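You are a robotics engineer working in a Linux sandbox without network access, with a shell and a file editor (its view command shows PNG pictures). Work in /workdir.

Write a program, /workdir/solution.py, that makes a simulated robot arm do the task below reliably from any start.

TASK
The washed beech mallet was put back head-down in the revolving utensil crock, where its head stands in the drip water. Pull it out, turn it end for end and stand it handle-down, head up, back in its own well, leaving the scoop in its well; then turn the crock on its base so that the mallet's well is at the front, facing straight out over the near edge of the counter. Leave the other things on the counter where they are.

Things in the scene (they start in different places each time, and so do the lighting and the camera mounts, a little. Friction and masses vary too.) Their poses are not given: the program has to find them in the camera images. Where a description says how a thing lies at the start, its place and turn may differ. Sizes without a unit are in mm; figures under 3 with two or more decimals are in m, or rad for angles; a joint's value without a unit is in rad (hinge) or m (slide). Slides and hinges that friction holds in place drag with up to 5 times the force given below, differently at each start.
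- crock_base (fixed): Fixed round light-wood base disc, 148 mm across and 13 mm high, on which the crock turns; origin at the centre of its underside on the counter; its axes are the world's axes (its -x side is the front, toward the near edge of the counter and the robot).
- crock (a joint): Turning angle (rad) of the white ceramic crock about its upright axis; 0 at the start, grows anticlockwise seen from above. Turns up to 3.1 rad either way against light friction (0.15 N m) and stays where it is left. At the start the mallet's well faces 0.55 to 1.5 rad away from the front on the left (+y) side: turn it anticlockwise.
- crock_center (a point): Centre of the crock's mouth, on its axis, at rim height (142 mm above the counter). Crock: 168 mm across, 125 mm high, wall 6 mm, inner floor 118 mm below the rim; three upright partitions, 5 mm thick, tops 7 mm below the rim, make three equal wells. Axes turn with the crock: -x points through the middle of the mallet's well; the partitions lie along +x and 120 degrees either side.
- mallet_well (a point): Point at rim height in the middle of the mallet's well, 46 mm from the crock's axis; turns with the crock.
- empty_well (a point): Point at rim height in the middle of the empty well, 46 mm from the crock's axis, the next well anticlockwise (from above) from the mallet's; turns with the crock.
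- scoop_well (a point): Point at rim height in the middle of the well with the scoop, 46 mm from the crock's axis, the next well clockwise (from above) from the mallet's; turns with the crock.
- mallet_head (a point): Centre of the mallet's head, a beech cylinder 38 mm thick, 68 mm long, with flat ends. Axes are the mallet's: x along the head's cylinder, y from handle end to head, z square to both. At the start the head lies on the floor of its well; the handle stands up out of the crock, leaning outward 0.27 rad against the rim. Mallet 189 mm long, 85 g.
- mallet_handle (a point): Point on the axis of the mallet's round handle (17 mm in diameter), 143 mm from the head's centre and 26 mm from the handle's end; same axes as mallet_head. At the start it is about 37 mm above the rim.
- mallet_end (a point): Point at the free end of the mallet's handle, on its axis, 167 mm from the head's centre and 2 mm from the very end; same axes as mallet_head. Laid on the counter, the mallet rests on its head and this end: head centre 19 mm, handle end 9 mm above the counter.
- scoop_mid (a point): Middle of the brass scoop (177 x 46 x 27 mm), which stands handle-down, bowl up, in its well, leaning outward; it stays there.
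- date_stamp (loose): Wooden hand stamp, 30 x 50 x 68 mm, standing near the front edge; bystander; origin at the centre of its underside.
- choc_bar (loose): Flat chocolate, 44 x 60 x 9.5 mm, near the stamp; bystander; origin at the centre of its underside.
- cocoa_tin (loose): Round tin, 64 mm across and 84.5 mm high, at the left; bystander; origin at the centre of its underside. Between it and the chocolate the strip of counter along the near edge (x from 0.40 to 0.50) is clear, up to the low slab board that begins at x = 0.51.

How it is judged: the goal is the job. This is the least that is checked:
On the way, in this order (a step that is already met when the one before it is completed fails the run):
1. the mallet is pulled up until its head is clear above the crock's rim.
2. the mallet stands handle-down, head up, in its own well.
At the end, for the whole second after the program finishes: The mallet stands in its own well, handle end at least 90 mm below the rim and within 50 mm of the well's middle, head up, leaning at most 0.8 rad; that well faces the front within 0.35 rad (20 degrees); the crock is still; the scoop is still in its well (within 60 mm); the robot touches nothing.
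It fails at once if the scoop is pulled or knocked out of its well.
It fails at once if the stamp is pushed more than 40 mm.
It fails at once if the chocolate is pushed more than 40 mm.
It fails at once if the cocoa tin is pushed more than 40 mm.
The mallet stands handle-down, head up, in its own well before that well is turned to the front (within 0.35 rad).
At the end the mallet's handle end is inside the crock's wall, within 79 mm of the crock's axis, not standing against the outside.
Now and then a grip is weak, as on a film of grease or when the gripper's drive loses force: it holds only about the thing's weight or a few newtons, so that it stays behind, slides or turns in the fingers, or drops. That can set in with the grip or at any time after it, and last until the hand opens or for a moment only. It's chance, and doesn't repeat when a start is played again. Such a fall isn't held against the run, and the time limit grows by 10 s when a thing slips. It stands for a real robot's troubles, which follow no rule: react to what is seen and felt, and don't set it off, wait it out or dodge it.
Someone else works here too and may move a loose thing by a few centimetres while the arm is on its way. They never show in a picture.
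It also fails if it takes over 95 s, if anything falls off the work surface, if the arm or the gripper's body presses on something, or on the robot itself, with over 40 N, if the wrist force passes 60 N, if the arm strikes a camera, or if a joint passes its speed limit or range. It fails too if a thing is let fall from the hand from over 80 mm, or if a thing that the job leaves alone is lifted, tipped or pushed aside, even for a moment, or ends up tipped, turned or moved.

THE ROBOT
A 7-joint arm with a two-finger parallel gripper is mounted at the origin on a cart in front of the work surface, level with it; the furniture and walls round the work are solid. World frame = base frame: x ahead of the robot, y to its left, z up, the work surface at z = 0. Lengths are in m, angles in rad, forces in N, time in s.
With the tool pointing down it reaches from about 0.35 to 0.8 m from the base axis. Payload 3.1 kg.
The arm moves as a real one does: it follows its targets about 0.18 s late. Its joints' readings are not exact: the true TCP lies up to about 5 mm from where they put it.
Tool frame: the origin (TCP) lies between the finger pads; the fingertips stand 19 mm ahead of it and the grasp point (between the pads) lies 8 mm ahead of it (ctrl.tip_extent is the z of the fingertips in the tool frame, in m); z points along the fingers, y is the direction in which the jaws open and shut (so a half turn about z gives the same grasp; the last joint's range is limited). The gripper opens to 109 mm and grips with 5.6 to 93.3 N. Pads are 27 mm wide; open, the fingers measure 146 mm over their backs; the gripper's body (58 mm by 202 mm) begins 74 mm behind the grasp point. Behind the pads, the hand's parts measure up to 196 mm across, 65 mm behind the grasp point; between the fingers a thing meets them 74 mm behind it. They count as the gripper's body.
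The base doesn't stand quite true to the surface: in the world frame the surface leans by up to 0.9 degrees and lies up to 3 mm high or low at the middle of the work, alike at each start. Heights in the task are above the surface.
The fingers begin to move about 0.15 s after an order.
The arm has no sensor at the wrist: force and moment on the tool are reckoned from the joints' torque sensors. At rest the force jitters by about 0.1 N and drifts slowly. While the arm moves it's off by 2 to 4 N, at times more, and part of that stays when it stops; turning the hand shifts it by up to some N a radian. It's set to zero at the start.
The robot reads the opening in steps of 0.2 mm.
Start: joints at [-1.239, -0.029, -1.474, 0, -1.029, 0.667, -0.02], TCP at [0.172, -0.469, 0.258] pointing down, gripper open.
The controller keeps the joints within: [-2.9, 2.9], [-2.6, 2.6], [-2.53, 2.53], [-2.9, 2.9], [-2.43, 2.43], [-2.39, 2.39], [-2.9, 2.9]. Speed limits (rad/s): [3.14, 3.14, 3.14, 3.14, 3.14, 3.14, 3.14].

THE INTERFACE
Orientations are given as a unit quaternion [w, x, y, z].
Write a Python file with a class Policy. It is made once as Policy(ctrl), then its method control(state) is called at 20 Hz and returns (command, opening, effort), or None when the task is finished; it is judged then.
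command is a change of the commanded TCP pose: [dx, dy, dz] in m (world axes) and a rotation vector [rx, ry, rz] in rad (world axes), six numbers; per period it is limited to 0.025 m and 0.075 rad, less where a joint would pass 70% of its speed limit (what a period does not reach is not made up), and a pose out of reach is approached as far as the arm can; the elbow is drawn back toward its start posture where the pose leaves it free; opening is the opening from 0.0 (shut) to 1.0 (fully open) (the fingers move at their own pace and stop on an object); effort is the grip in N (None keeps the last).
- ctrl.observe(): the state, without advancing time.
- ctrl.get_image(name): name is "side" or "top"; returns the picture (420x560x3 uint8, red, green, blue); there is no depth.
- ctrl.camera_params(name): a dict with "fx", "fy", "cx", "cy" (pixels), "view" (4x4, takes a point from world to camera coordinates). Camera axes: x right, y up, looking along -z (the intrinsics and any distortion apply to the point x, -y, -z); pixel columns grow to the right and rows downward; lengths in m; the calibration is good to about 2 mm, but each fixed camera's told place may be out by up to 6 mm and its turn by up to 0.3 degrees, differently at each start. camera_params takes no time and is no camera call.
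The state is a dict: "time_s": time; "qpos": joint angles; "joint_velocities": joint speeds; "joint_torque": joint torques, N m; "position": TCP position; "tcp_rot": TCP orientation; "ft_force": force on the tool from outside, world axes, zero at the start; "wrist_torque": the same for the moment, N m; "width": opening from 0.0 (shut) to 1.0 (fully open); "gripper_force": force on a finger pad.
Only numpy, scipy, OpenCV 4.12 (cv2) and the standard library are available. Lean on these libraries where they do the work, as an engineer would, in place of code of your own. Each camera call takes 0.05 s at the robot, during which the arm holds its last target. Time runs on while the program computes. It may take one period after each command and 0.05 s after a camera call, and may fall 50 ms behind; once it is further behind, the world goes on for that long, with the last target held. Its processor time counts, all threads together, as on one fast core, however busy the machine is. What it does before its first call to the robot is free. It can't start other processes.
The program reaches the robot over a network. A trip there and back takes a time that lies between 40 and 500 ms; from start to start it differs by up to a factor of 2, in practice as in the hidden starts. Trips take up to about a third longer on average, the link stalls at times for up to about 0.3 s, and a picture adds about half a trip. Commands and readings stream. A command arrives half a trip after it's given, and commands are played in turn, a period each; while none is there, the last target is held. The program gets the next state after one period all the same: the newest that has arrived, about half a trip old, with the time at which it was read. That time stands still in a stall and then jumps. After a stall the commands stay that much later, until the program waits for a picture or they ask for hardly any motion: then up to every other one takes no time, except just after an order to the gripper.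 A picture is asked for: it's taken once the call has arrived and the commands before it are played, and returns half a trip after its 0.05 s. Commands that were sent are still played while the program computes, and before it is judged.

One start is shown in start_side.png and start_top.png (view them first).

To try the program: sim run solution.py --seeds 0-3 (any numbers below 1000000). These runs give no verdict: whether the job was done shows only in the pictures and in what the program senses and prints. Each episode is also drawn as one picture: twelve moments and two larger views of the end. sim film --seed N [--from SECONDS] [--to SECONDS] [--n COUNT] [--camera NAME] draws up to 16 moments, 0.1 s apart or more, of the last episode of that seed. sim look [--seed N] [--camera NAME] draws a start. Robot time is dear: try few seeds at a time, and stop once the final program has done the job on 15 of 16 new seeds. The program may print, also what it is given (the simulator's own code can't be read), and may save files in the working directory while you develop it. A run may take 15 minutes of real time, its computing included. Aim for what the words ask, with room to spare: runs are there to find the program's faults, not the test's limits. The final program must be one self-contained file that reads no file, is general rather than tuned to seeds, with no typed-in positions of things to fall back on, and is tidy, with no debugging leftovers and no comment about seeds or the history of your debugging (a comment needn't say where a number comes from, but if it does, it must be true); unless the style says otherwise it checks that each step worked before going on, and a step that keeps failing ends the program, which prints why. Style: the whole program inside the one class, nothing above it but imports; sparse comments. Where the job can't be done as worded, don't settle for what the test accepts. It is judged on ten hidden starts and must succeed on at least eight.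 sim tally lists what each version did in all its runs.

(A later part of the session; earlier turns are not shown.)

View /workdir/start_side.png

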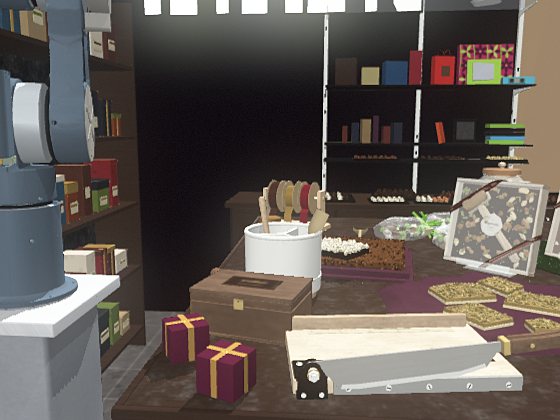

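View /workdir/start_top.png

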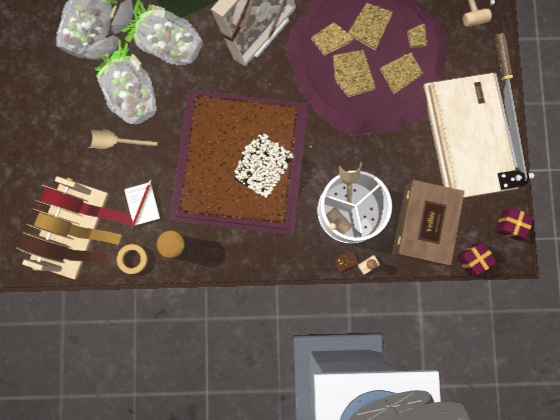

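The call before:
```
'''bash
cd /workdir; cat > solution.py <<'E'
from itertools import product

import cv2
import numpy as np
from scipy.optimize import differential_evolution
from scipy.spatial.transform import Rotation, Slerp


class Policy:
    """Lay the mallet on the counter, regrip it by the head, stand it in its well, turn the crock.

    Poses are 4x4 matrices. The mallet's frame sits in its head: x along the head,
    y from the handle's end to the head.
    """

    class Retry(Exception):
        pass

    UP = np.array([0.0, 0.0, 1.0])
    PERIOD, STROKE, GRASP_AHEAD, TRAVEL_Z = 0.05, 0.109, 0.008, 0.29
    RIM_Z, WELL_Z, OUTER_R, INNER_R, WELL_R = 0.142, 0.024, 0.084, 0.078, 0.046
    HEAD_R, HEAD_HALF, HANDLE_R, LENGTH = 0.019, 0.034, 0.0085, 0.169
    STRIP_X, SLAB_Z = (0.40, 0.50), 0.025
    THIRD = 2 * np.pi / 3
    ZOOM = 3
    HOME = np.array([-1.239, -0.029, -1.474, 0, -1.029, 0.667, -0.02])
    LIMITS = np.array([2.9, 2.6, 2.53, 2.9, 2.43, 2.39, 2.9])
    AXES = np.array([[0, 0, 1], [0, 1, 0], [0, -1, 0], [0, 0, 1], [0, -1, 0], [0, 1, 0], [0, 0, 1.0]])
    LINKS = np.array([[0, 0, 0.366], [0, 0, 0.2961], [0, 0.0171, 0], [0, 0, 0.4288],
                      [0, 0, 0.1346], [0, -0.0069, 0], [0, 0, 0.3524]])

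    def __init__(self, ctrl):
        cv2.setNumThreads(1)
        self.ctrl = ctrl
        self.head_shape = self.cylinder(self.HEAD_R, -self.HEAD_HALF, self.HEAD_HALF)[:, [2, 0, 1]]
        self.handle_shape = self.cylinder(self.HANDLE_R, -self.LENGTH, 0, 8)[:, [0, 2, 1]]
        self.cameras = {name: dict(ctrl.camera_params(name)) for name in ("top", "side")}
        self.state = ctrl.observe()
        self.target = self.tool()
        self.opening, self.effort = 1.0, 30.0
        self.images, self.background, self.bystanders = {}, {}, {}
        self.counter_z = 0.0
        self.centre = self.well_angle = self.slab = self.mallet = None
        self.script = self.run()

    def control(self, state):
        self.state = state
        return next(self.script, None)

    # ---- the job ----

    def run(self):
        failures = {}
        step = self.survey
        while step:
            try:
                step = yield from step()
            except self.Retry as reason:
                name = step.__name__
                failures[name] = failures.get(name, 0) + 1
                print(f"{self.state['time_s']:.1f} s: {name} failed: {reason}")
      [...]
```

View /workdir/m.png

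```text
0 [0.606 0.038 0.004] 0.92 score 388 0.87 [ 0.045 -0.     0.049] [0.267 0.038 0.963] {'tin': array([0.456, 0.504]), 'chocolate': array([0.457, 0.012]), 'stamp': array([ 0.417, -0.017])} 1.35 0.3
   tilt 0.92 spot [0.442 0.225 0.023] [-0.    -0.998  0.06 ] clear [0.022 0.051] [-0.276  0.914 -0.76   0.623 -0.917  1.26  -2.368] [ 0.85   0.65  -1.207 -0.229 -0.775  0.779 -0.686]
   stand [0.411 1.258] [0.036 0.025] [ 0.057  0.061 -1.94   0.451 -0.876  0.279 -1.701] [ 0.6    1.252 -0.541 -0.846 -0.501  1.845 -0.549] 0.35
1 [ 0.66   0.019 -0.   ] 0.71 score 345 0.83 [ 0.04  -0.003  0.044] [ 0.282 -0.036  0.959] {'tin': array([0.466, 0.516]), 'chocolate': array([0.436, 0.069]), 'stamp': array([ 0.435, -0.016])} 1.65 0.34
   tilt 1.18 spot [0.442 0.197 0.019] [-0.    -0.998  0.06 ] clear [0.017 0.052] [ 0.852  0.302 -1.908 -1.194 -0.789  0.632  2.2  ] [ 0.929  0.892 -0.992 -0.381 -0.739  1.05  -0.622]
   stand [0.711 1.045] [0.038 0.024] [-0.268  0.202 -1.968  0.716 -0.891  0.391 -2.161] [ 0.704  0.681 -1.236 -0.881 -0.77   1.038 -0.697] 0.13
2 [0.66  0.048 0.007] 0.71 score 348 0.87 [0.045 0.002 0.045] [0.291 0.028 0.956] {'tin': array([0.474, 0.472]), 'chocolate': array([0.463, 0.049]), 'stamp': array([0.425, 0.011])} 1.62 0.52
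   tilt 1.19 spot [0.442 0.163 0.026] [-0.149 -0.987  0.06 ] clear [0.018 0.045] [ 0.906  0.089 -2.149 -1.284 -0.728  0.582  2.2  ] [ 0.835  0.903 -0.959 -0.354 -0.743  1.086 -0.58 ]
   stand [0.711 1.012] [0.037 0.024] [-0.369  0.088 -2.078  0.733 -0.895  0.363 -2.126] [ 0.688  0.794 -1.036 -0.821 -0.714  1.207 -0.647] 0.11
3 [0.586 0.031 0.   ] 1.04 score 409 0.84 [ 0.043 -0.001  0.047] [ 0.274 -0.026  0.962] {'tin': array([0.43, 0.55]), 'chocolate': array([0.431, 0.061]), 'stamp': array([0.426, 0.003])} 1.28 0.27
   tilt 0.81 spot [0.442 0.261 0.019] [-0.    -0.998  0.06 ] clear [0.02 0.05] [-0.299  0.696 -1.017  0.603 -0.957  1.033 -2.245] [ 0.918  0.833 -0.994 -0.269 -0.723  0.954 -0.632]
   stand [0.561 1.15 ] [0.04  0.024] [-0.004  0.119 -1.966  0.624 -0.864  0.279 -1.866] [ 0.616  1.095 -0.695 -0.754 -0.621  1.642 -0.503] 0.1
4 [0.618 0.074 0.003] 0.74 score 314 0.77 [ 0.043 -0.     0.043] [ 0.266 -0.034  0.963] {'tin': array([0.45 , 0.492]), 'chocolate': array([0.441, 0.081]), 'stamp': array([0.43 , 0.032])} 1.72 0.31
   tilt 0.82 spot [0.442 0.213 0.022] [-0.295 -0.954  0.06 ] clear [0.016 0.032] [-0.149  0.918 -0.719  0.533 -0.798  1.354  0.796] [ 0.765  0.885 -0.905 -0.216 -0.752  0.996  2.64 ]
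   stand [0.711 0.983] [0.024 0.024] [-0.264 -0.056 -2.246  0.824 -0.845  0.249 -1.984] [ 0.706  0.831 -0.96  -0.73  -0.722  1.308 -0.526] 0.13
5 [0.651 0.064 0.009] 1.11 score 339 0.81 [0.042 0.001 0.043] [ 0.277 -0.007  0.961] {'tin': array([0.468, 0.522]), 'chocolate': array([0.444, 0.061]), 'stamp': array([ 0.424, -0.022])} 1.69 0.24
   tilt 0.91 spot [0.442 0.243 0.028] [-0.149 -0.987  0.06 ] clear [0.016 0.052] [-0.273  0.927 -0.757  0.732 -0.863  1.165 -2.143] [ 0.817  0.755 -1.052 -0.197 -0.747  0.879 -0.586]
   stand [0.711 1.092] [0.049 0.024] [-0.185  0.053 -2.119  0.796 -0.865  0.283 -2.014] [ 0.694  1.035 -0.749 -0.863 -0.591  1.47  -0.774] 0.13
6 [0.61  0.035 0.006] 0.85 score 326 0.83 [ 0.043 -0.001  0.043] [0.263 0.001 0.965] {'tin': array([0.46 , 0.512]), 'chocolate': array([0.474, 0.066]), 'stamp': array([ 0.45 , -0.029])} 1.6 0.3
   tilt 0.83 spot [0.442 0.223 0.025] [-0.    -0.998  0.06 ] clear [0.017 0.05 ] [-0.226  0.896 -0.735  0.537 -0.887  1.275 -2.372] [ 0.887  0.738 -1.113 -0.28  -0.762  0.884 -0.655]
   stand [0.411 1.239] [0.039 0.024] [ 0.053  0.056 -1.94   0.45  -0.88   0.282 -1.703] [ 0.597  1.211 -0.583 -0.834 -0.532  1.794 -0.532] 0.17
7 [0.554 0.055 0.005] 1.49 score 370 0.79 [0.042 0.001 0.045] [0.277 0.04  0.96 ] {'tin': array([0.448, 0.496]), 'chocolate': array([0.445, 0.184]), 'stamp': array([0.435, 0.141])} 1.62 0.3
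   tilt 0.91 spot [0.442 0.257 0.024] [-0.    -0.998  0.06 ] clear [0.017 0.013] [-0.412  0.449 -1.421  0.777 -1.01   0.749 -2.164] [ 0.879  0.718 -1.114 -0.221 -0.751  0.833 -0.664]
   stand [0.411 0.825] [0.029 0.026] [ 0.129  0.077 -1.923  0.454 -0.862  0.266 -1.636] [-0.159  0.845 -0.802  0.539 -0.779  1.364  1.016] 0.62
8 [0.635 0.063 0.002] 1.08 score 371 0.84 [ 0.043 -0.001  0.043] [ 0.268 -0.001  0.964] {'tin': array([0.444, 0.46 ]), 'chocolate': array([0.439, 0.011]), 'stamp': array([0.496, 0.033])} 1.42 0.25
   tilt 0.92 spot [0.442 0.181 0.021] [-0.295 -0.954  0.06 ] clear [0.016 0.04 ] [-0.269  0.93  -0.767  0.714 -0.876  1.178 -2.186] [ 0.703  0.706 -1.132 -0.186 -0.77   0.832 -0.546]
   stand [0.561 1.206] [0.03  0.024] [-0.196 -0.093 -2.178  0.64  -0.873  0.214 -1.781] [ 0.664  1.236 -0.546 -0.899 -0.479  1.743 -0.705] 0.21
9 [0.635 0.054 0.005] 0.68 score 378 0.83 [0.043 0.001 0.043] [0.297 0.089 0.951] {'tin': array([0.5  , 0.538]), 'chocolate': array([0.425, 0.092]), 'stamp': array([0.421, 0.019])} 1.57 0.3
   tilt 0.69 spot [0.442 0.239 0.024] [-0.149 -0.987  0.06 ] clear [0.014 0.053] [-0.132  0.857 -0.724  0.4   -0.867  1.268 -2.585] [ 0.871  0.971 -0.824 -0.286 -0.689  1.13  -0.553]
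   stand [0.561 1.147] [0.041 0.024] [-0.055  0.006 -2.075  0.638 -0.864  0.232 -1.786] [ 0.732  0.888 -0.999 -0.871 -0.72   1.31  -0.602] 0.09
10 [0.65  0.037 0.009] 0.84 score 390 0.87 [0.044 0.001 0.048] [0.268 0.031 0.963] {'tin': array([0.46 , 0.556]), 'chocolate': array([0.475, 0.081]), 'stamp': array([0.483, 0.017])} 1.08 0.42
   tilt 1.26 spot [0.442 0.247 0.028] [-0.    -0.998  0.06 ] clear [0.023 0.057] [ 0.93   0.269 -1.998 -1.268 -0.79   0.664  2.274] [ 0.938  0.893 -0.929 -0.321 -0.717  1.052 -0.624]
   stand [0.711 1.072] [0.043 0.024] [-0.161  0.169 -1.987  0.751 -0.881  0.352 -2.082] [ 0.732  0.748 -1.143 -0.882 -0.749  1.131 -0.732] 0.13
11 [0.623 0.085 0.008] 1.44 score 425 0.79 [0.042 0.002 0.043] [ 0.28  -0.052  0.959] {'tin': array([0.422, 0.51 ]), 'chocolate': array([0.458, 0.026]), 'stamp': array([ 0.413, -0.008])} 1.72 0.28
   tilt 0.81 spot [0.442 0.211 0.027] [-0.295 -0.954  0.06 ] clear [0.015 0.043] [-0.272  0.575 -1.194  0.741 -0.908  0.789 -1.929] [ 0.762  0.868 -0.924 -0.217 -0.731  1.014 -0.503]
   stand [0.711 1.115] [0.025 0.024] [-0.269 -0.068 -2.245  0.818 -0.853  0.253 -1.976] [ 0.645  1.319 -0.367 -0.854 -0.336  1.905 -0.828] 0.13
[('top', 0.75, -1.75), ('side', -0.5, 0.5)] [0.601 0.041 0.004] [-0.07   0.294 -1.132  0.408 -1.017  0.996  0.992] [-0.07   0.29  -1.138  0.408 -1.005  1.006  0.992]
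[('top', 0.75, -1.5), ('side', -0.5, 0.5)] [0.602 0.041 0.005] [-0.07   0.293 -1.132  0.408 -1.017  0.996  0.992] [-0.069  0.289 -1.139  0.408 -1.003  1.007  0.992]
[('top', -0.75, -0.75), ('side', -1.0, -4.0)] [ 0.603  0.037 -0.005] [-0.353 -0.042 -1.82   0.826 -1.157  0.549  1.186] [-0.348 -0.061 -1.84   0.828 -1.107  0.594  1.189]
[('top', -0.5, -1.0), ('side', -0.75, -3.75)] [ 0.603  0.038 -0.004] [-0.353 -0.042 -1.82   0.827 -1.156  0.549  1.186] [-0.349 -0.057 -1.836  0.828 -1.116  0.586  1.188]
[('top', 0.0, 0.0), ('side', -0.5, 0.75)] [0.605 0.039 0.006] [ 0.572  0.097 -1.363 -0.008 -0.974  0.716  2.143] [ 0.573  0.101 -1.356 -0.008 -0.987  0.705  2.144]
[('top', 0.0, 0.0), ('side', -0.5, 0.75)] [0.605 0.039 0.006] [ 0.572  0.096 -1.363 -0.008 -0.974  0.716  2.143] [ 0.573  0.098 -1.36  -0.008 -0.98   0.711  2.144]
[('top', 0.5, -1.0), ('side', -0.25, 0.25)] [0.603 0.04  0.004] [ 0.998  1.005 -0.624 -0.58  -0.766  1.484  2.376] [ 0.996  0.993 -0.645 -0.577 -0.734  1.507  2.38 ]
[('top', 0.0, 0.25), ('side', -0.75, 1.5)] [0.606 0.039 0.008] [ 1.029 -0.28  -1.944 -0.904 -0.989  0.606  1.705] [ 1.041 -0.248 -1.911 -0.903 -1.073  0.53   1.712]
[('top', 0.0, 0.0), ('side', -0.75, 2.0)] [0.605 0.039 0.009] [-0.021 -0.044 -1.355 -0.003 -1.055  0.763 -0.018] [-0.021 -0.04  -1.348 -0.003 -1.067  0.754 -0.018]
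```

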